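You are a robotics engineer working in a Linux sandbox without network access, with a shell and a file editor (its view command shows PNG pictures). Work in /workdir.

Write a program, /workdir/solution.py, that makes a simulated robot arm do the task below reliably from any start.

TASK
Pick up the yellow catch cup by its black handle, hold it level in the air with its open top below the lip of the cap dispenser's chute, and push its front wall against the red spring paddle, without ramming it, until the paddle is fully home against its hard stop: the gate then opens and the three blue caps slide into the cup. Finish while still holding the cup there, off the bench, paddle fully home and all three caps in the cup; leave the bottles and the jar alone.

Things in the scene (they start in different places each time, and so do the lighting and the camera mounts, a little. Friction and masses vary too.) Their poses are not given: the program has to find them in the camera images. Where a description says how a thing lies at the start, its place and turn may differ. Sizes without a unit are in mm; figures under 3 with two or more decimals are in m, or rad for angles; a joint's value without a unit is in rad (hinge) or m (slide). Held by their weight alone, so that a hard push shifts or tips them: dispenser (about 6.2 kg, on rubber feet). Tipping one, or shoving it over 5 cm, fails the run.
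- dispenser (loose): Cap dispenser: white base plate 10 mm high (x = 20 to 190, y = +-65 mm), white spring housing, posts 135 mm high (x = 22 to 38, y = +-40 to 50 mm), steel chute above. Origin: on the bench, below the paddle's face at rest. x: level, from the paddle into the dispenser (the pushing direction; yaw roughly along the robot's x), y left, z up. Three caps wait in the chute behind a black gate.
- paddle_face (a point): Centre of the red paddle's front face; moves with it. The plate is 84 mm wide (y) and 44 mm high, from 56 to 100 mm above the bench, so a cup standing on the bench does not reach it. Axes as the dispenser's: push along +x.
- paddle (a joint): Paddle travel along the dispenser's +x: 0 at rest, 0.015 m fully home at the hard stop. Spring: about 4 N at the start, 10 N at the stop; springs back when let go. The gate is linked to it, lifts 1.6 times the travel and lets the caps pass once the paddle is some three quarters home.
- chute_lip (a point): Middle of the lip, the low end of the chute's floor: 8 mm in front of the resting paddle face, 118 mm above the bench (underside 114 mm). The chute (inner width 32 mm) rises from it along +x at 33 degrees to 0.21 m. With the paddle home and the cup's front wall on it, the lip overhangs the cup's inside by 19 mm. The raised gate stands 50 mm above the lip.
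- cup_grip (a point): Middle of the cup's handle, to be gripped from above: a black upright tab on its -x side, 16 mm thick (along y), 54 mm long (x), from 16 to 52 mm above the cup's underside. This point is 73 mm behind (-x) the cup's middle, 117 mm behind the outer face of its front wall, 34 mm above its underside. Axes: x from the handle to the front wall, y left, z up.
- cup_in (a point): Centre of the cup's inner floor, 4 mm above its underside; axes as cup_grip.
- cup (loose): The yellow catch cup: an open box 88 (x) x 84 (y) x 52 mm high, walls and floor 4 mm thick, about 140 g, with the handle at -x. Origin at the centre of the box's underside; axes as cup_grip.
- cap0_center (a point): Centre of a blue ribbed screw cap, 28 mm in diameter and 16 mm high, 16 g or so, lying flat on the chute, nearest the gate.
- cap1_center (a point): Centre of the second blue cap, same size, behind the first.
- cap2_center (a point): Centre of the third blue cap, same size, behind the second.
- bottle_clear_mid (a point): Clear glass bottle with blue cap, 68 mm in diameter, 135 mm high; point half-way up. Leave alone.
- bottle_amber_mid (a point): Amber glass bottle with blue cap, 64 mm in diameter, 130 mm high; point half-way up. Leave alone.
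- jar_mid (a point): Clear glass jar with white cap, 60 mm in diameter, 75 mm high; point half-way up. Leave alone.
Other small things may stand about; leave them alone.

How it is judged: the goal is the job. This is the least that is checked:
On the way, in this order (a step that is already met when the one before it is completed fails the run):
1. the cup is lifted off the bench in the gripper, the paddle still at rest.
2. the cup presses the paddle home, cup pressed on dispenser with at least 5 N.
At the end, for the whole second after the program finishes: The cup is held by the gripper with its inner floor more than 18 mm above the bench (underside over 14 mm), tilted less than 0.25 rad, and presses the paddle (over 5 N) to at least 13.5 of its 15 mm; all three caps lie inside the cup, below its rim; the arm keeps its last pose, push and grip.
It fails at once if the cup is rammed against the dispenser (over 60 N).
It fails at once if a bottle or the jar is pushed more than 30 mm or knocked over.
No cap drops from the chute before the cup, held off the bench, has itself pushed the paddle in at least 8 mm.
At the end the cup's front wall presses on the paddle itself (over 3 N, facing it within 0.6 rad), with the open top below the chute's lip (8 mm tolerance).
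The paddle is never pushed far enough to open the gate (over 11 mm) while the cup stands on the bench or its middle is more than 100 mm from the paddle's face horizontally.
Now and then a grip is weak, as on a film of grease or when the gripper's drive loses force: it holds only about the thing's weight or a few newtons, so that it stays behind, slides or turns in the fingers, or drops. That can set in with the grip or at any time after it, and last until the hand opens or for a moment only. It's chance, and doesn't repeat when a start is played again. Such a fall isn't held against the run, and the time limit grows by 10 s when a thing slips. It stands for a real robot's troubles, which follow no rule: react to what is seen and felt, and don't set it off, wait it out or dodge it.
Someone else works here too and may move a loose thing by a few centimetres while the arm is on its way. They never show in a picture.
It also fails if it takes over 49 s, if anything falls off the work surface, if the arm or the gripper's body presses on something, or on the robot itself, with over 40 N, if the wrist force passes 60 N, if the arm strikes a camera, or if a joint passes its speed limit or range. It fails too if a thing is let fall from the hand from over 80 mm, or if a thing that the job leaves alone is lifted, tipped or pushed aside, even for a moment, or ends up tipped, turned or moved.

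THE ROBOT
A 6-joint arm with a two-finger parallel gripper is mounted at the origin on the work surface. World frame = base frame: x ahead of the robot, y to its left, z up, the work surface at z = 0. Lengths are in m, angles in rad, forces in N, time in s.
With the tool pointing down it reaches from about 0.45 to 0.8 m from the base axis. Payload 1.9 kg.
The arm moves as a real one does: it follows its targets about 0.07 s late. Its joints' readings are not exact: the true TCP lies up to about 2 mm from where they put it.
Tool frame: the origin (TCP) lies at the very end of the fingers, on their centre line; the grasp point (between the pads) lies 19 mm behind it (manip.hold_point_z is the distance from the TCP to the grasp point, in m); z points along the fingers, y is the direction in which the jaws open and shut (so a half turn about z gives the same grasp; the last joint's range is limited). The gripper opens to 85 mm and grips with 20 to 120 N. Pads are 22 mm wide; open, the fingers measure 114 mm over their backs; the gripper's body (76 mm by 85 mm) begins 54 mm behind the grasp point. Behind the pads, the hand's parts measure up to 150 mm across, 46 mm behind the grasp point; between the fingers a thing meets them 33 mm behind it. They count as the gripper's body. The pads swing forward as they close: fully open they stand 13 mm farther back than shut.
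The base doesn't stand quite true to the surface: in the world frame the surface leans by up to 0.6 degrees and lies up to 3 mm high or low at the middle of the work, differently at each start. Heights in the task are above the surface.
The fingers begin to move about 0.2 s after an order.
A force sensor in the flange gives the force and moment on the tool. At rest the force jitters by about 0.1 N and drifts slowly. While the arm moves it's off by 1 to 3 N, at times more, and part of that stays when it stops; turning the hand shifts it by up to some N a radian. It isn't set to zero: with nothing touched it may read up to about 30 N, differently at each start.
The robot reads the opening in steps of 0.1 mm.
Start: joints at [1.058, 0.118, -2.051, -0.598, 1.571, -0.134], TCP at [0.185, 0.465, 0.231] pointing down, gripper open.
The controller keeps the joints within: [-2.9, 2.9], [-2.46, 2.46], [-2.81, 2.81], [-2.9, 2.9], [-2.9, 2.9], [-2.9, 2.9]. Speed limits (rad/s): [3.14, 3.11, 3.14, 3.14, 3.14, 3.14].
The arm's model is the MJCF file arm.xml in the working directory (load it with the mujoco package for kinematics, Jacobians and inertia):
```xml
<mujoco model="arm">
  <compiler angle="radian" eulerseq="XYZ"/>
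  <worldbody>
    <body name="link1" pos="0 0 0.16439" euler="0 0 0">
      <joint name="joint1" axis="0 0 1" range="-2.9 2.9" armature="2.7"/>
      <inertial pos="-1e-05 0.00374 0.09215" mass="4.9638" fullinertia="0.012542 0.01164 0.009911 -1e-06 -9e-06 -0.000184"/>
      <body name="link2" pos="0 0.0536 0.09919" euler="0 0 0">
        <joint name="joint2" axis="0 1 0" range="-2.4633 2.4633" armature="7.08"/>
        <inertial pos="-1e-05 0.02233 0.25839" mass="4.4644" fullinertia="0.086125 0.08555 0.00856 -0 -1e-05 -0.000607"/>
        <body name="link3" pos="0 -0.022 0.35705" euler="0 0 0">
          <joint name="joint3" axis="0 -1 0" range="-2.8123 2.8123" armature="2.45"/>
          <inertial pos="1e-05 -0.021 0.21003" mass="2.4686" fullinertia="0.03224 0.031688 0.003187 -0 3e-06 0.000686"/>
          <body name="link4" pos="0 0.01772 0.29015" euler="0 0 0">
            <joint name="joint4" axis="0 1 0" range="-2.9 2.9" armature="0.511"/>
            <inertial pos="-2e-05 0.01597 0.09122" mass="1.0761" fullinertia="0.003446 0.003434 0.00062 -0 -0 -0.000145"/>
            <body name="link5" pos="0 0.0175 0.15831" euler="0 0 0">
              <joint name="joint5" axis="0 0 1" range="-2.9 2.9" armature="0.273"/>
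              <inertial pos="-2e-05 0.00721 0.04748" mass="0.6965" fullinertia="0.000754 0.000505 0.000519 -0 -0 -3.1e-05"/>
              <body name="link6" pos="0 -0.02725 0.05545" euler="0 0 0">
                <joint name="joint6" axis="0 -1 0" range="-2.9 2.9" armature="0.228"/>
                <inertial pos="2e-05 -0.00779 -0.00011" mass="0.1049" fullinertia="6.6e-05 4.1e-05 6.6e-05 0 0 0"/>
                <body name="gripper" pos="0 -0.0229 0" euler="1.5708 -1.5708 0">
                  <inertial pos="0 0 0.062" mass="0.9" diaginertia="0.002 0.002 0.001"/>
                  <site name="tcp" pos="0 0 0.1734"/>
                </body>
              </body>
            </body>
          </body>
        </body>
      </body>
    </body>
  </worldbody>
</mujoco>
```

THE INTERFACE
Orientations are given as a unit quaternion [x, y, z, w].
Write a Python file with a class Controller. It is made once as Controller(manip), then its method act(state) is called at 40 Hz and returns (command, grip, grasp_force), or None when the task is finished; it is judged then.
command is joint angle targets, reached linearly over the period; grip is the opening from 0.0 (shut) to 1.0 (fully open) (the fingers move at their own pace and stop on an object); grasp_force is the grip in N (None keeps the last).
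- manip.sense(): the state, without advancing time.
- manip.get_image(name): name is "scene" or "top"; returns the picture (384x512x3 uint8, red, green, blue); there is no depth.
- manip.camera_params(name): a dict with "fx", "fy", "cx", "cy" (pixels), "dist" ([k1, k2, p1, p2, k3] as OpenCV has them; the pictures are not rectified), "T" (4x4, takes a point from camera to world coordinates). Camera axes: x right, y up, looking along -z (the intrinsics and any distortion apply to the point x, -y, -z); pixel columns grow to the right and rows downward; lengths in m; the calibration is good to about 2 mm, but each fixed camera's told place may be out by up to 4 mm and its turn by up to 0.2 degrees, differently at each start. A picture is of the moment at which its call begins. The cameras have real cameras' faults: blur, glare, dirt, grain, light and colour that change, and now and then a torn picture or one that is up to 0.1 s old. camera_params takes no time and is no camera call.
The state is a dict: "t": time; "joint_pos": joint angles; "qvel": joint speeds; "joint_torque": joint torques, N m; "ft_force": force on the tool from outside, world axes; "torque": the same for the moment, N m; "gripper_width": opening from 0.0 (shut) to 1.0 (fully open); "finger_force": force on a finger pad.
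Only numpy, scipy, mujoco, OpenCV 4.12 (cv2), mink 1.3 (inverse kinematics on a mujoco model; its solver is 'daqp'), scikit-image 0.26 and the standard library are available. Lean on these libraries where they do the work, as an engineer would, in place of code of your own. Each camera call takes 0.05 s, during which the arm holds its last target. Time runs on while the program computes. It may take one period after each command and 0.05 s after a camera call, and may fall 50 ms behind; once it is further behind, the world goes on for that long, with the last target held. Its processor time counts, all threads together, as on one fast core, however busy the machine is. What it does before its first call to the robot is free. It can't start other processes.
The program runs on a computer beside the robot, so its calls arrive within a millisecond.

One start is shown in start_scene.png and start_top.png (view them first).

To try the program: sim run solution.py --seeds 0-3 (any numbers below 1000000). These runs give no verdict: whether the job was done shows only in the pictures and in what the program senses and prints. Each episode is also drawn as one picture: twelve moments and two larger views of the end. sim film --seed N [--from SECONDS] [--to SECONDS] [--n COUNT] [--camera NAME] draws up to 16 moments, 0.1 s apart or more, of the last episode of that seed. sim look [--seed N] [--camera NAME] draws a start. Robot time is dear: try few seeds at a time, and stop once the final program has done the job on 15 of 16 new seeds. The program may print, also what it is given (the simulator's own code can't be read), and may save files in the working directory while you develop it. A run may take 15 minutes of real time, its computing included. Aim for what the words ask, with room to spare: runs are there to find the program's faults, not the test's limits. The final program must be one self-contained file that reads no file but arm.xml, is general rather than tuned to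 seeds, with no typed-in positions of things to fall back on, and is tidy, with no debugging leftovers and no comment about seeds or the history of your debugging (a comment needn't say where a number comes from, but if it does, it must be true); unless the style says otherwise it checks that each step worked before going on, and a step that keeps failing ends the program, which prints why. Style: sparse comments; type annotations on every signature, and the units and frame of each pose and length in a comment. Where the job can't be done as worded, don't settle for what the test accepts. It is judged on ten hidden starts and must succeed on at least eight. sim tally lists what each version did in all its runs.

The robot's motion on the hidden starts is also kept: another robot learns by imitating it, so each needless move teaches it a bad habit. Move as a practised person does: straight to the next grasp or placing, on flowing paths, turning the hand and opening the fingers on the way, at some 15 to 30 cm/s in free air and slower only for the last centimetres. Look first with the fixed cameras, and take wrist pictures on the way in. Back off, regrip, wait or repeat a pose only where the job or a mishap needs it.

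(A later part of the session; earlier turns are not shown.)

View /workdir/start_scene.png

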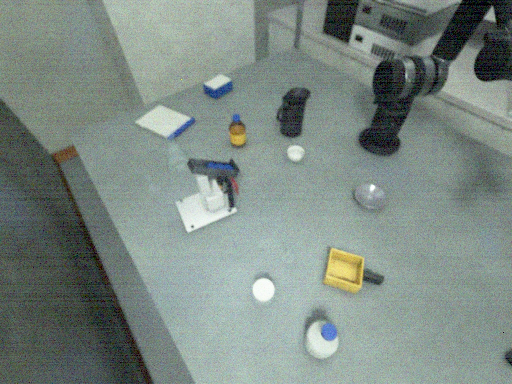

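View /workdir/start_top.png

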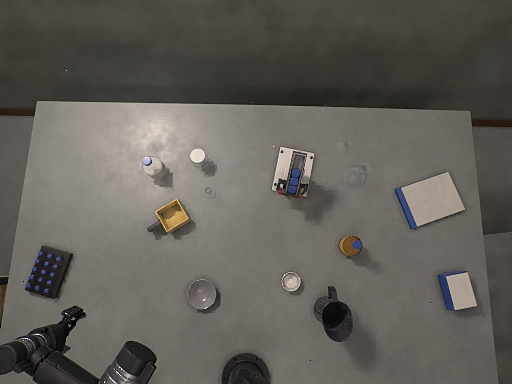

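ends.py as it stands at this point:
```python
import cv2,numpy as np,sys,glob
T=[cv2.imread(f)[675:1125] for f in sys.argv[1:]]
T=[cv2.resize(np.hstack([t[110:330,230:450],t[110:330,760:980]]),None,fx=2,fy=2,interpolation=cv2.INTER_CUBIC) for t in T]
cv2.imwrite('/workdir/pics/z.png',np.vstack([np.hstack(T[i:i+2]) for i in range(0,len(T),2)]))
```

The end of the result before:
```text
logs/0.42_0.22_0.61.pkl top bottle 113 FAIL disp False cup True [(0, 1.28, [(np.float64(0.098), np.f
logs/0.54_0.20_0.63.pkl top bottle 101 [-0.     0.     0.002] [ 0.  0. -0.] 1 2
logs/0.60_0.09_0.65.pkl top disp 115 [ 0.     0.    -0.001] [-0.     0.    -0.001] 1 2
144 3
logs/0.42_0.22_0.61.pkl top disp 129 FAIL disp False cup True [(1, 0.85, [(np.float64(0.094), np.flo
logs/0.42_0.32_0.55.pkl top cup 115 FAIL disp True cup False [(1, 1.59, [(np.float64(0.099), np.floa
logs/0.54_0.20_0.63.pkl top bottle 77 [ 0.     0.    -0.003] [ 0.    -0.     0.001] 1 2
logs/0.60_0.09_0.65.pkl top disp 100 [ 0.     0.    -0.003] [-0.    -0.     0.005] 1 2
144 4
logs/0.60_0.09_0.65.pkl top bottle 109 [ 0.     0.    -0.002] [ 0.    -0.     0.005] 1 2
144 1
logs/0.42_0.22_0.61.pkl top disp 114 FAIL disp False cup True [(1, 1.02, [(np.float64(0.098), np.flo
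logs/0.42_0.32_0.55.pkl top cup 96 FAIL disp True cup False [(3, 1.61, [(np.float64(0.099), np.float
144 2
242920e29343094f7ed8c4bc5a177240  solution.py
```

```bash
cd /workdir && sim run solution.py --seeds 700-707 2>&1 | cut -c1-220 | grep -v drawn; python ends.py pics/film_*_70[0-7].png
```

View /workdir/pics/z.png

```text
seed 700: ran (9.73 s, 0.08 s of it while the program computed)
  peaks (forces smoothed over 0.04 s; joint_speed as a share of its limit): {'wrist_N': 19.21, 'joint_speed': 0.72}; upsets: ['cup was moved 31 mm at 1.5 s']
  printed:
    At 1.8 s: the cup has moved
    Done at 8.4 s: paddle home, chute empty, caps in the cup
seed 701: ran (10.43 s, 0.08 s of it while the program computed)
  peaks (forces smoothed over 0.04 s; joint_speed as a share of its limit): {'wrist_N': 20.18, 'joint_speed': 0.62}; upsets: ['cup was moved 23 mm at 1.3 s']
  printed:
    At 1.5 s: the cup has moved
    Done at 9.1 s: paddle home, chute empty, caps in the cup
seed 702: ran (10.62 s, 0.07 s of it while the program computed)
  peaks (forces smoothed over 0.04 s; joint_speed as a share of its limit): {'wrist_N': 20.37, 'joint_speed': 0.6}
  printed:
    Done at 9.3 s: paddle home, chute empty, caps in the cup
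seed 703: ran (8.28 s, 0.08 s of it while the program computed)
  peaks (forces smoothed over 0.04 s; joint_speed as a share of its limit): {'wrist_N': 20.14, 'joint_speed': 0.55}
  printed:
    Done at 7.0 s: paddle home, chute empty, caps in the cup
seed 704: ran (8.73 s, 0.08 s of it while the program computed)
  peaks (forces smoothed over 0.04 s; joint_speed as a share of its limit): {'wrist_N': 20.68, 'joint_speed': 0.62}; upsets: ['cup was moved 15 mm at 1.0 s']
  printed:
    At 1.2 s: the cup has moved
    Done at 7.4 s: paddle home, chute empty, caps in the cup
seed 705: ran (9.37 s, 0.07 s of it while the program computed)
  peaks (forces smoothed over 0.04 s; joint_speed as a share of its limit): {'wrist_N': 19.3, 'joint_speed': 0.53}; upsets: ['cup was moved 32 mm at 1.2 s']
  printed:
    At 1.4 s: the cup has moved
    Done at 8.1 s: paddle home, chute empty, caps in the cup
seed 706: ran (9.62 s, 0.09 s of it while the program computed)
  peaks (forces smoothed over 0.04 s; joint_speed as a share of its limit): {'wrist_N': 18.85, 'joint_speed': 0.62}
  printed:
    Done at 8.3 s: paddle home, chute empty, caps in the cup
seed 707: ran (8.88 s, 0.08 s of it while the program computed)
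  peaks (forces smoothed over 0.04 s; joint_speed as a share of its limit): {'wrist_N': 19.36, 'joint_speed': 0.26}
  printed:
    Done at 7.6 s: paddle home, chute empty, caps in the cup
8 run
```

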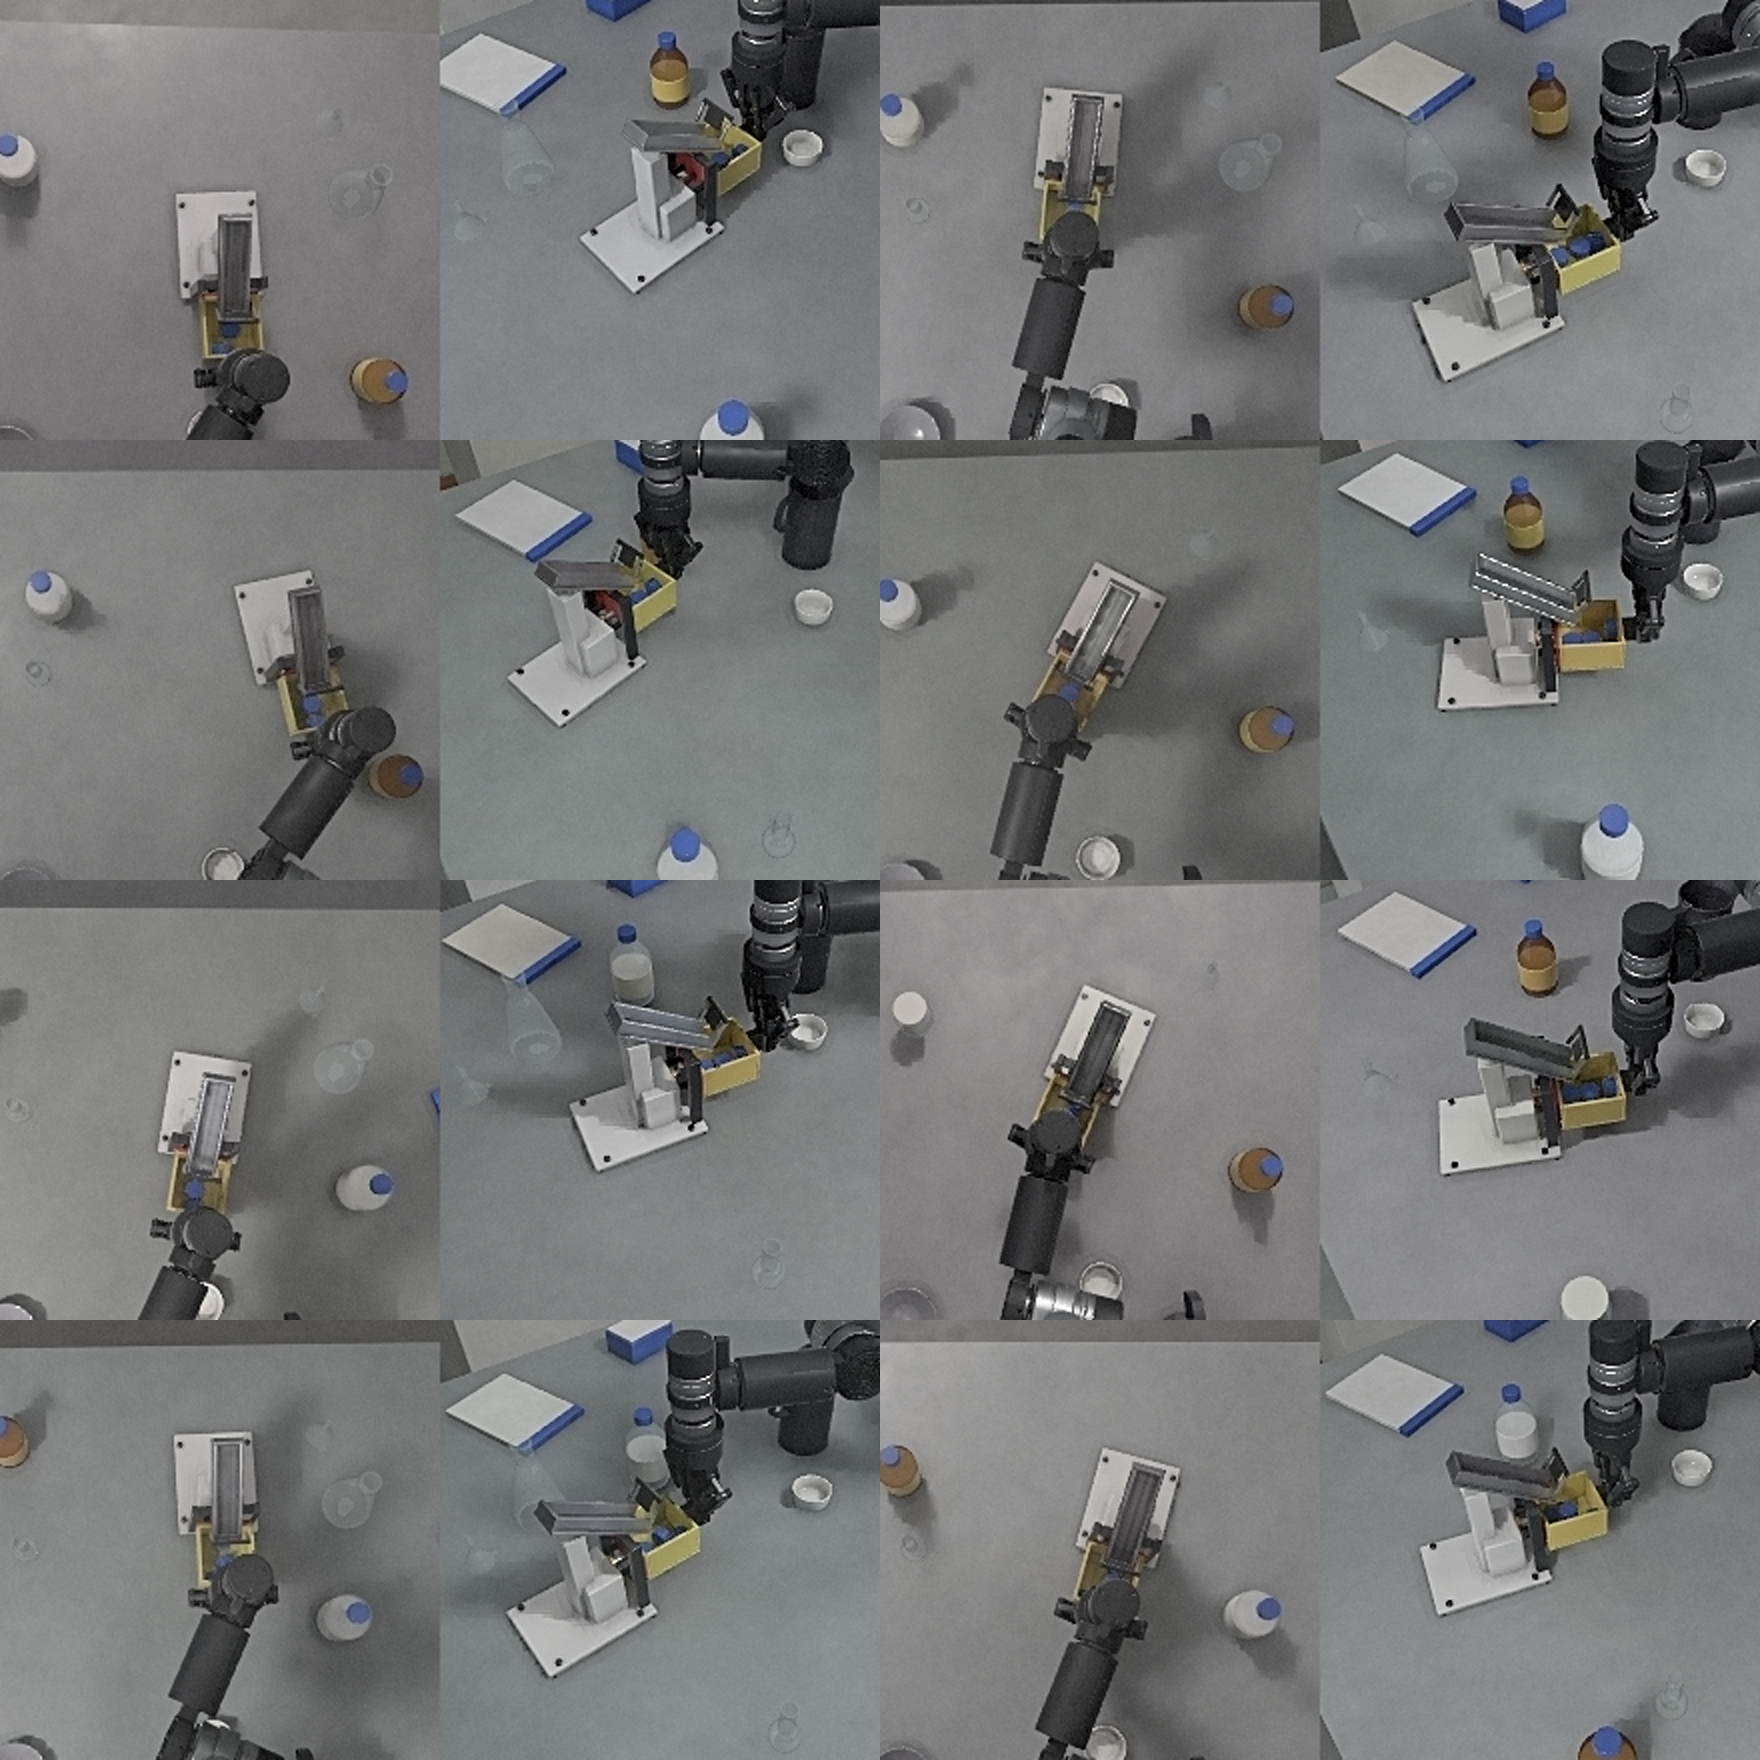

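```bash
cd /workdir && sim run solution.py --seeds 708-715 2>&1 | cut -c1-220 | grep -v drawn; python ends.py pics/film_*_70[89].png pics/film_*_71[0-5].png; md5sum solution.py; sim tally | tail -8 | cut -c1-260
```

View /workdir/pics/z.png

```text
seed 708: ran (9.13 s, 0.08 s of it while the program computed)
  peaks (forces smoothed over 0.04 s; joint_speed as a share of its limit): {'wrist_N': 18.95, 'joint_speed': 0.56}
  printed:
    Done at 7.8 s: paddle home, chute empty, caps in the cup
seed 709: ran (8.82 s, 0.09 s of it while the program computed)
  peaks (forces smoothed over 0.04 s; joint_speed as a share of its limit): {'wrist_N': 20.41, 'joint_speed': 0.27}; upsets: ['cup was moved 29 mm at 1.4 s']
  printed:
    At 1.4 s: the cup has moved
    Done at 7.5 s: paddle home, chute empty, caps in the cup
seed 710: ran (10.31 s, 0.08 s of it while the program computed)
  peaks (forces smoothed over 0.04 s; joint_speed as a share of its limit): {'wrist_N': 18.71, 'joint_speed': 0.7}
  printed:
    Done at 9.0 s: paddle home, chute empty, caps in the cup
seed 711: ran (9.34 s, 0.09 s of it while the program computed)
  peaks (forces smoothed over 0.04 s; joint_speed as a share of its limit): {'wrist_N': 17.92, 'joint_speed': 0.73}; upsets: ['cup was moved 17 mm at 1.8 s']
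  printed:
    At 1.9 s: the cup has moved
    Done at 8.0 s: paddle home, chute empty, caps in the cup
seed 712: ran (9.5 s, 0.07 s of it while the program computed)
  peaks (forces smoothed over 0.04 s; joint_speed as a share of its limit): {'wrist_N': 20.37, 'joint_speed': 0.26}; upsets: ['cup was moved 18 mm at 2.0 s']
  printed:
    At 2.3 s: the cup has moved
    Done at 8.2 s: paddle home, chute empty, caps in the cup
seed 713: ran (10.23 s, 0.11 s of it while the program computed)
  peaks (forces smoothed over 0.04 s; joint_speed as a share of its limit): {'wrist_N': 22.79, 'joint_speed': 0.69}; upsets: ['cup was moved 25 mm at 1.5 s']
  printed:
    At 1.8 s: the cup has moved
    At 5.1 s: the cup seems to have turned in the fingers by 1.18 rad
    Done at 8.9 s: paddle home, chute empty, caps in the cup
seed 714: ran (8.85 s, 0.1 s of it while the program computed)
  peaks (forces smoothed over 0.04 s; joint_speed as a share of its limit): {'wrist_N': 17.46, 'joint_speed': 0.28}
  printed:
    Done at 7.5 s: paddle home, chute empty, caps in the cup
seed 715: ran (10.07 s, 0.07 s of it while the program computed)
  peaks (forces smoothed over 0.04 s; joint_speed as a share of its limit): {'wrist_N': 20.36, 'joint_speed': 0.53}; upsets: ['cup was moved 33 mm at 1.3 s']
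  printed:
    At 1.3 s: the cup has moved
    Done at 8.8 s: paddle home, chute empty, caps in the cup
8 run
242920e29343094f7ed8c4bc5a177240  solution.py
version 25, solution.py: 8 runs, on seeds 500-507; peak wrist force 23 N, highest fall 49 mm, largest shift of a thing to be left alone 0 mm
version 26, dev.py: 4 runs, on seeds 501,504,506-507; peak wrist force 21 N, highest fall 47 mm, largest shift of a thing to be left alone 0 mm
version 27, solution.py: 18 runs, on seeds 504,507,600-615; peak wrist force 22 N, highest fall 45 mm, largest shift of a thing to be left alone 0 mm
version 28, dev.py: 3 runs, on seeds 603,608,612; peak wrist force 21 N, highest fall 33 mm, largest shift of a thing to be left alone 0 mm
version 29, solution.py: 1 runs, on seeds 608; peak wrist force 23 N, highest fall 45 mm, largest shift of a thing to be left alone 0 mm
version 30, inj_a.py: 1 runs, on seeds 611; peak wrist force 18 N, highest fall 39 mm, largest shift of a thing to be left alone 0 mm
version 31, inj_b.py: 1 runs, on seeds 610; peak wrist force 20 N, highest fall 38 mm, largest shift of a thing to be left alone 0 mm
version 32, solution.py as it stands: 16 runs, on seeds 700-715; peak wrist force 23 N, highest fall 52 mm, largest shift of a thing to be left alone 0 mm
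```

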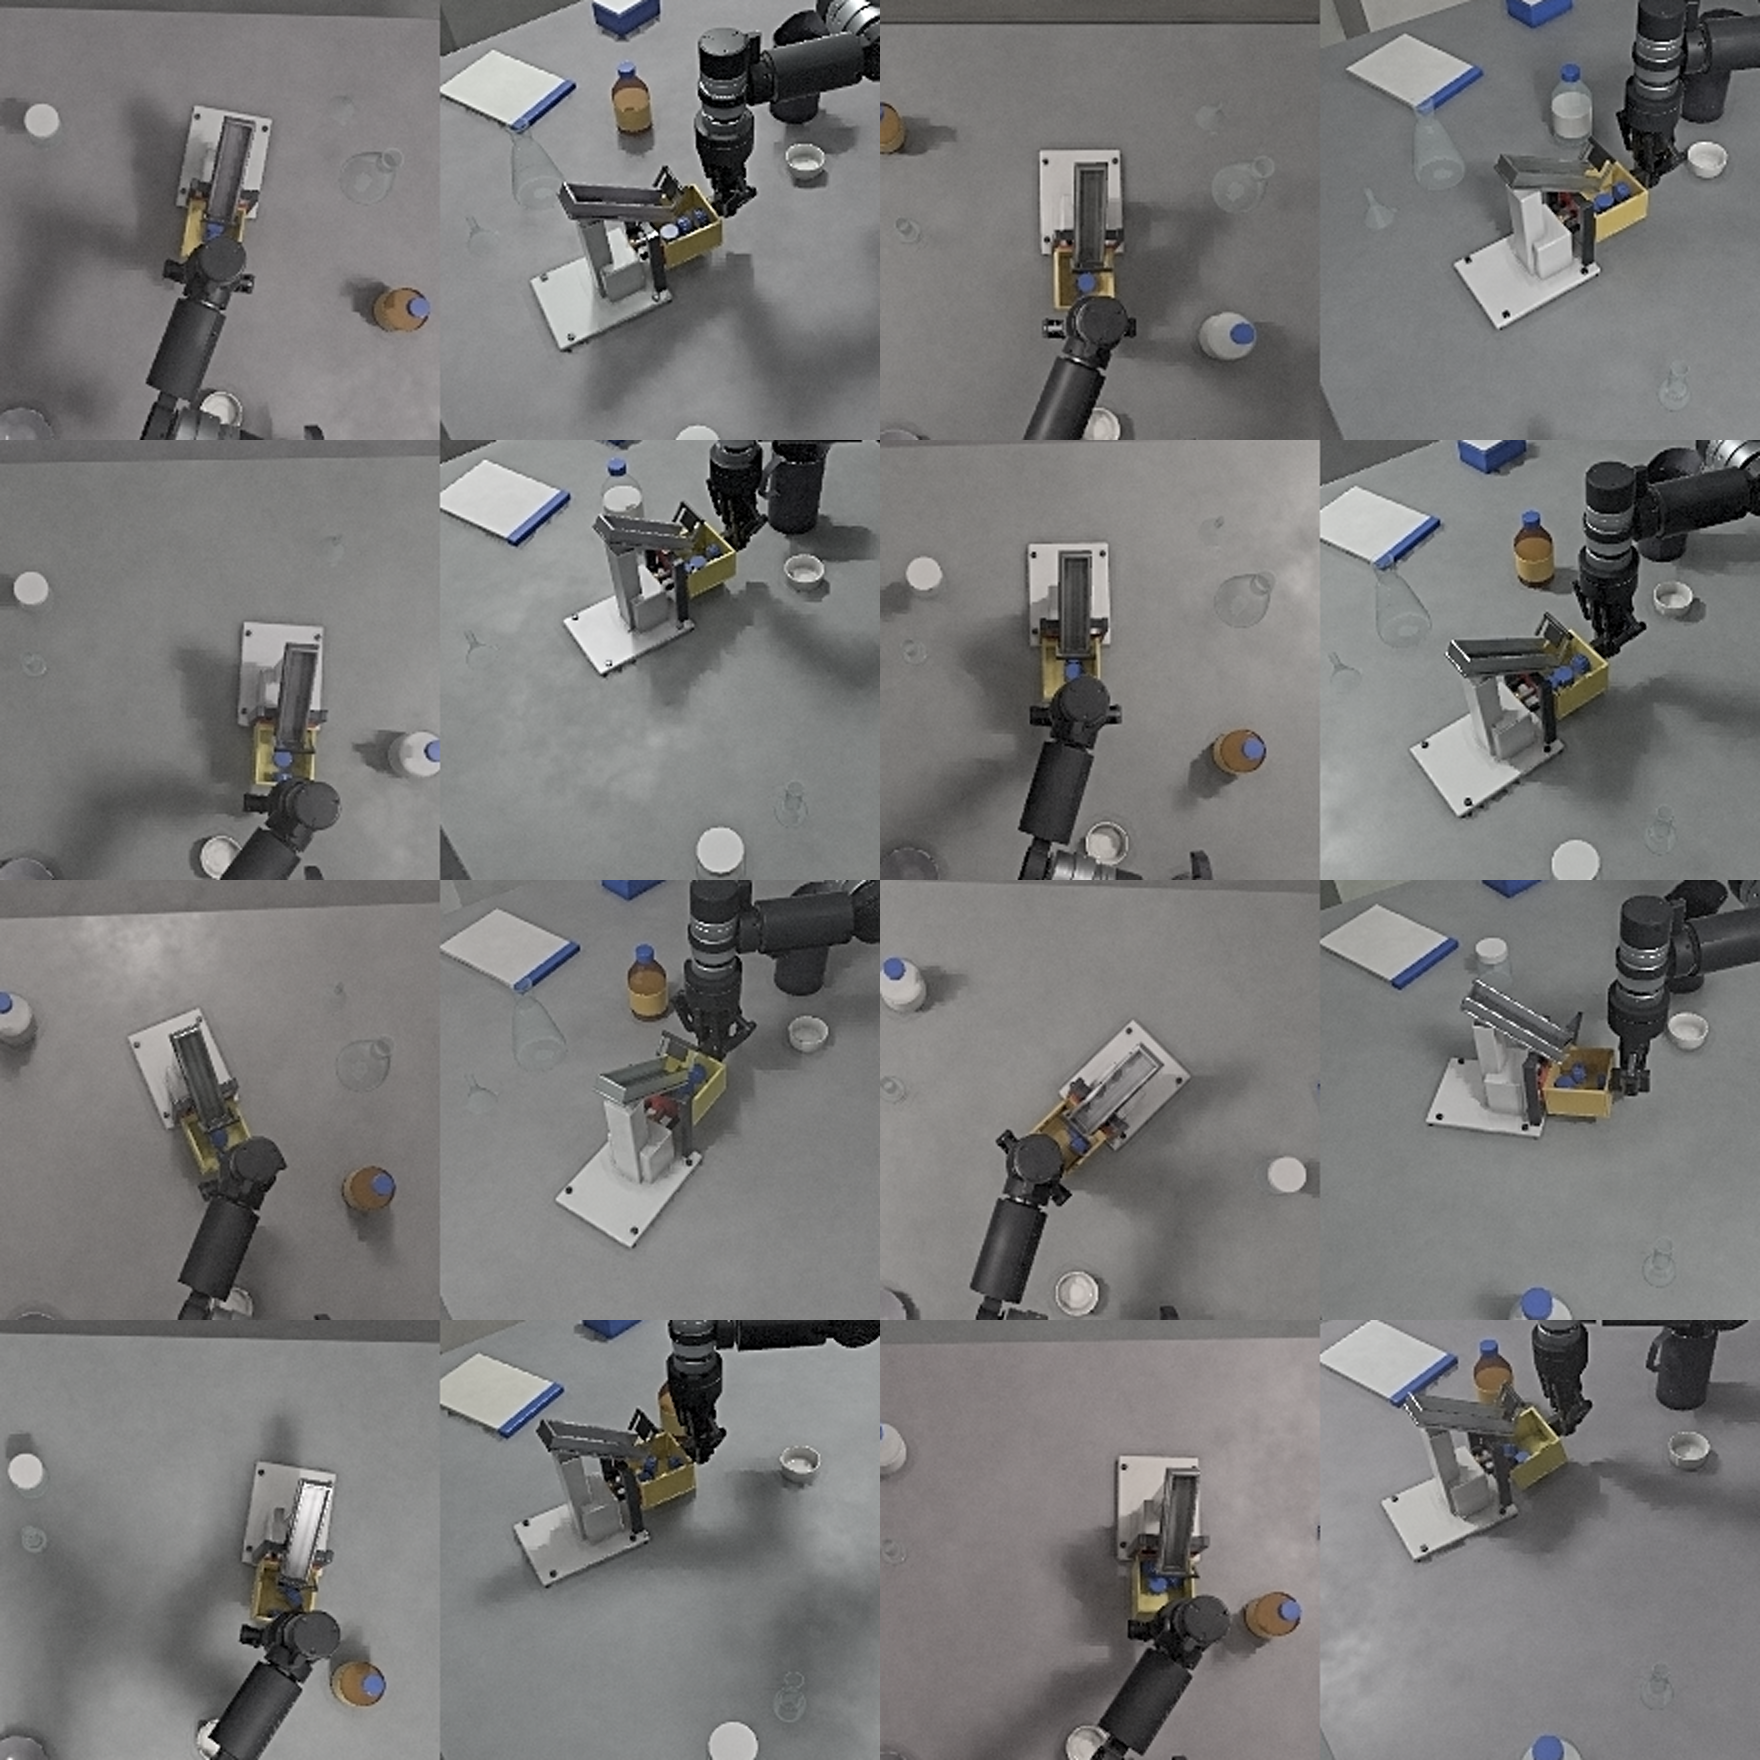

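```bash
cd /workdir && sim film --seed 713 --from 4.6 --to 6.1 --n 8 --camera scene; sim tally | cut -c1-250; grep -n -i "seed\|debug\|pickle" solution.py
```

```text
picture: /workdir/pics/part_11_713.png
versions 1-20: 69 runs
version 21, inj_e.py: 1 runs, on seeds 13; peak wrist force 21 N, highest fall 34 mm, largest shift of a thing to be left alone 0 mm
version 22, solution.py: 8 runs, on seeds 400-407; peak wrist force 66 N, highest fall 44 mm, largest shift of a thing to be left alone 0 mm
version 23, cap2.py: 1 runs, on seeds 402; peak wrist force 0 N, highest fall 0 mm, largest shift of a thing to be left alone 0 mm
version 24, solution.py: 1 runs, on seeds 402; peak wrist force 18 N, highest fall 41 mm, largest shift of a thing to be left alone 0 mm
version 25, solution.py: 8 runs, on seeds 500-507; peak wrist force 23 N, highest fall 49 mm, largest shift of a thing to be left alone 0 mm
version 26, dev.py: 4 runs, on seeds 501,504,506-507; peak wrist force 21 N, highest fall 47 mm, largest shift of a thing to be left alone 0 mm
version 27, solution.py: 18 runs, on seeds 504,507,600-615; peak wrist force 22 N, highest fall 45 mm, largest shift of a thing to be left alone 0 mm
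version 28, dev.py: 3 runs, on seeds 603,608,612; peak wrist force 21 N, highest fall 33 mm, largest shift of a thing to be left alone 0 mm
version 29, solution.py: 1 runs, on seeds 608; peak wrist force 23 N, highest fall 45 mm, largest shift of a thing to be left alone 0 mm
version 30, inj_a.py: 1 runs, on seeds 611; peak wrist force 18 N, highest fall 39 mm, largest shift of a thing to be left alone 0 mm
version 31, inj_b.py: 1 runs, on seeds 610; peak wrist force 20 N, highest fall 38 mm, largest shift of a thing to be left alone 0 mm
version 32, solution.py as it stands: 16 runs, on seeds 700-715; peak wrist force 23 N, highest fall 52 mm, largest shift of a thing to be left alone 0 mm
607:    def joints(self, hand: Pose, seed: Array) -> Array:
608:        """Joint angles for a hand pose close to the seed's."""
609:        self.configuration.update(seed)
```

View /workdir/pics/part_11_713.png

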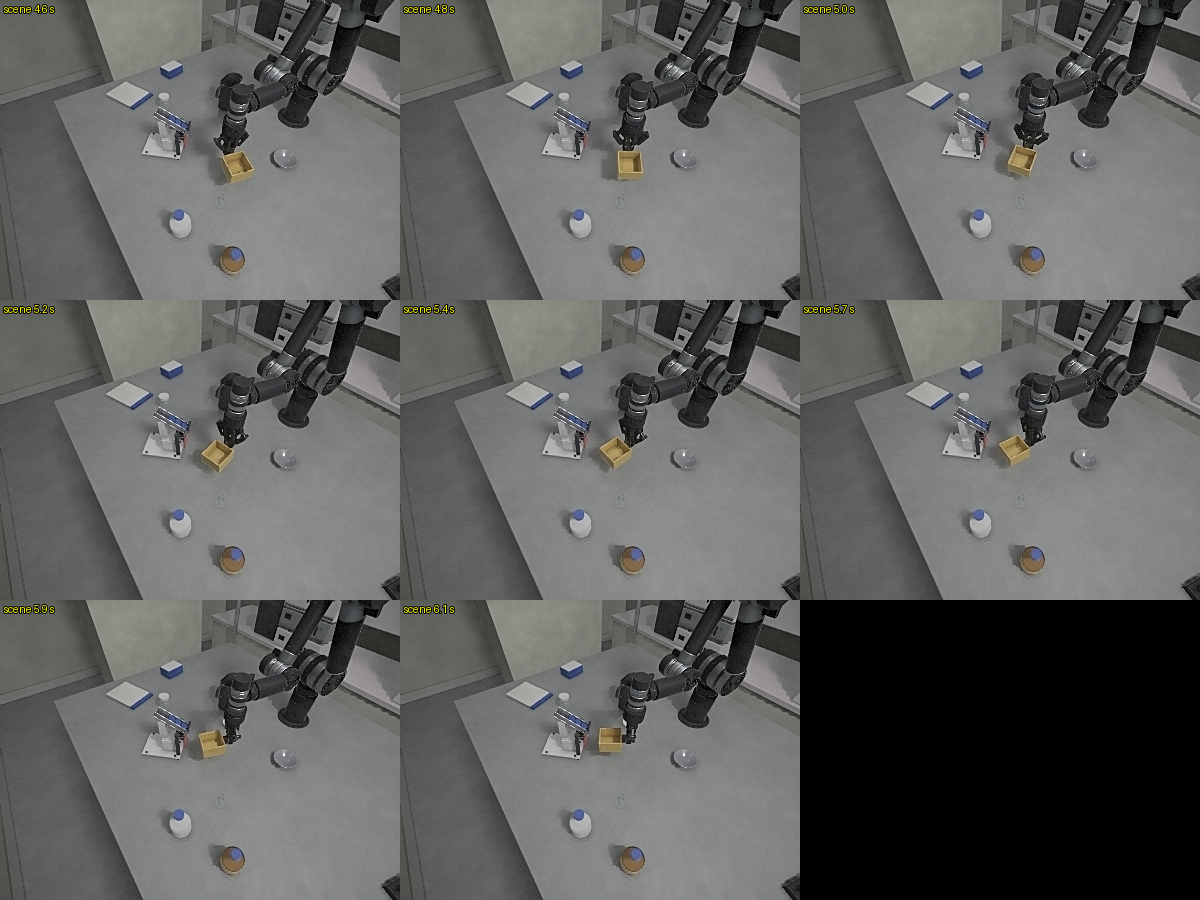

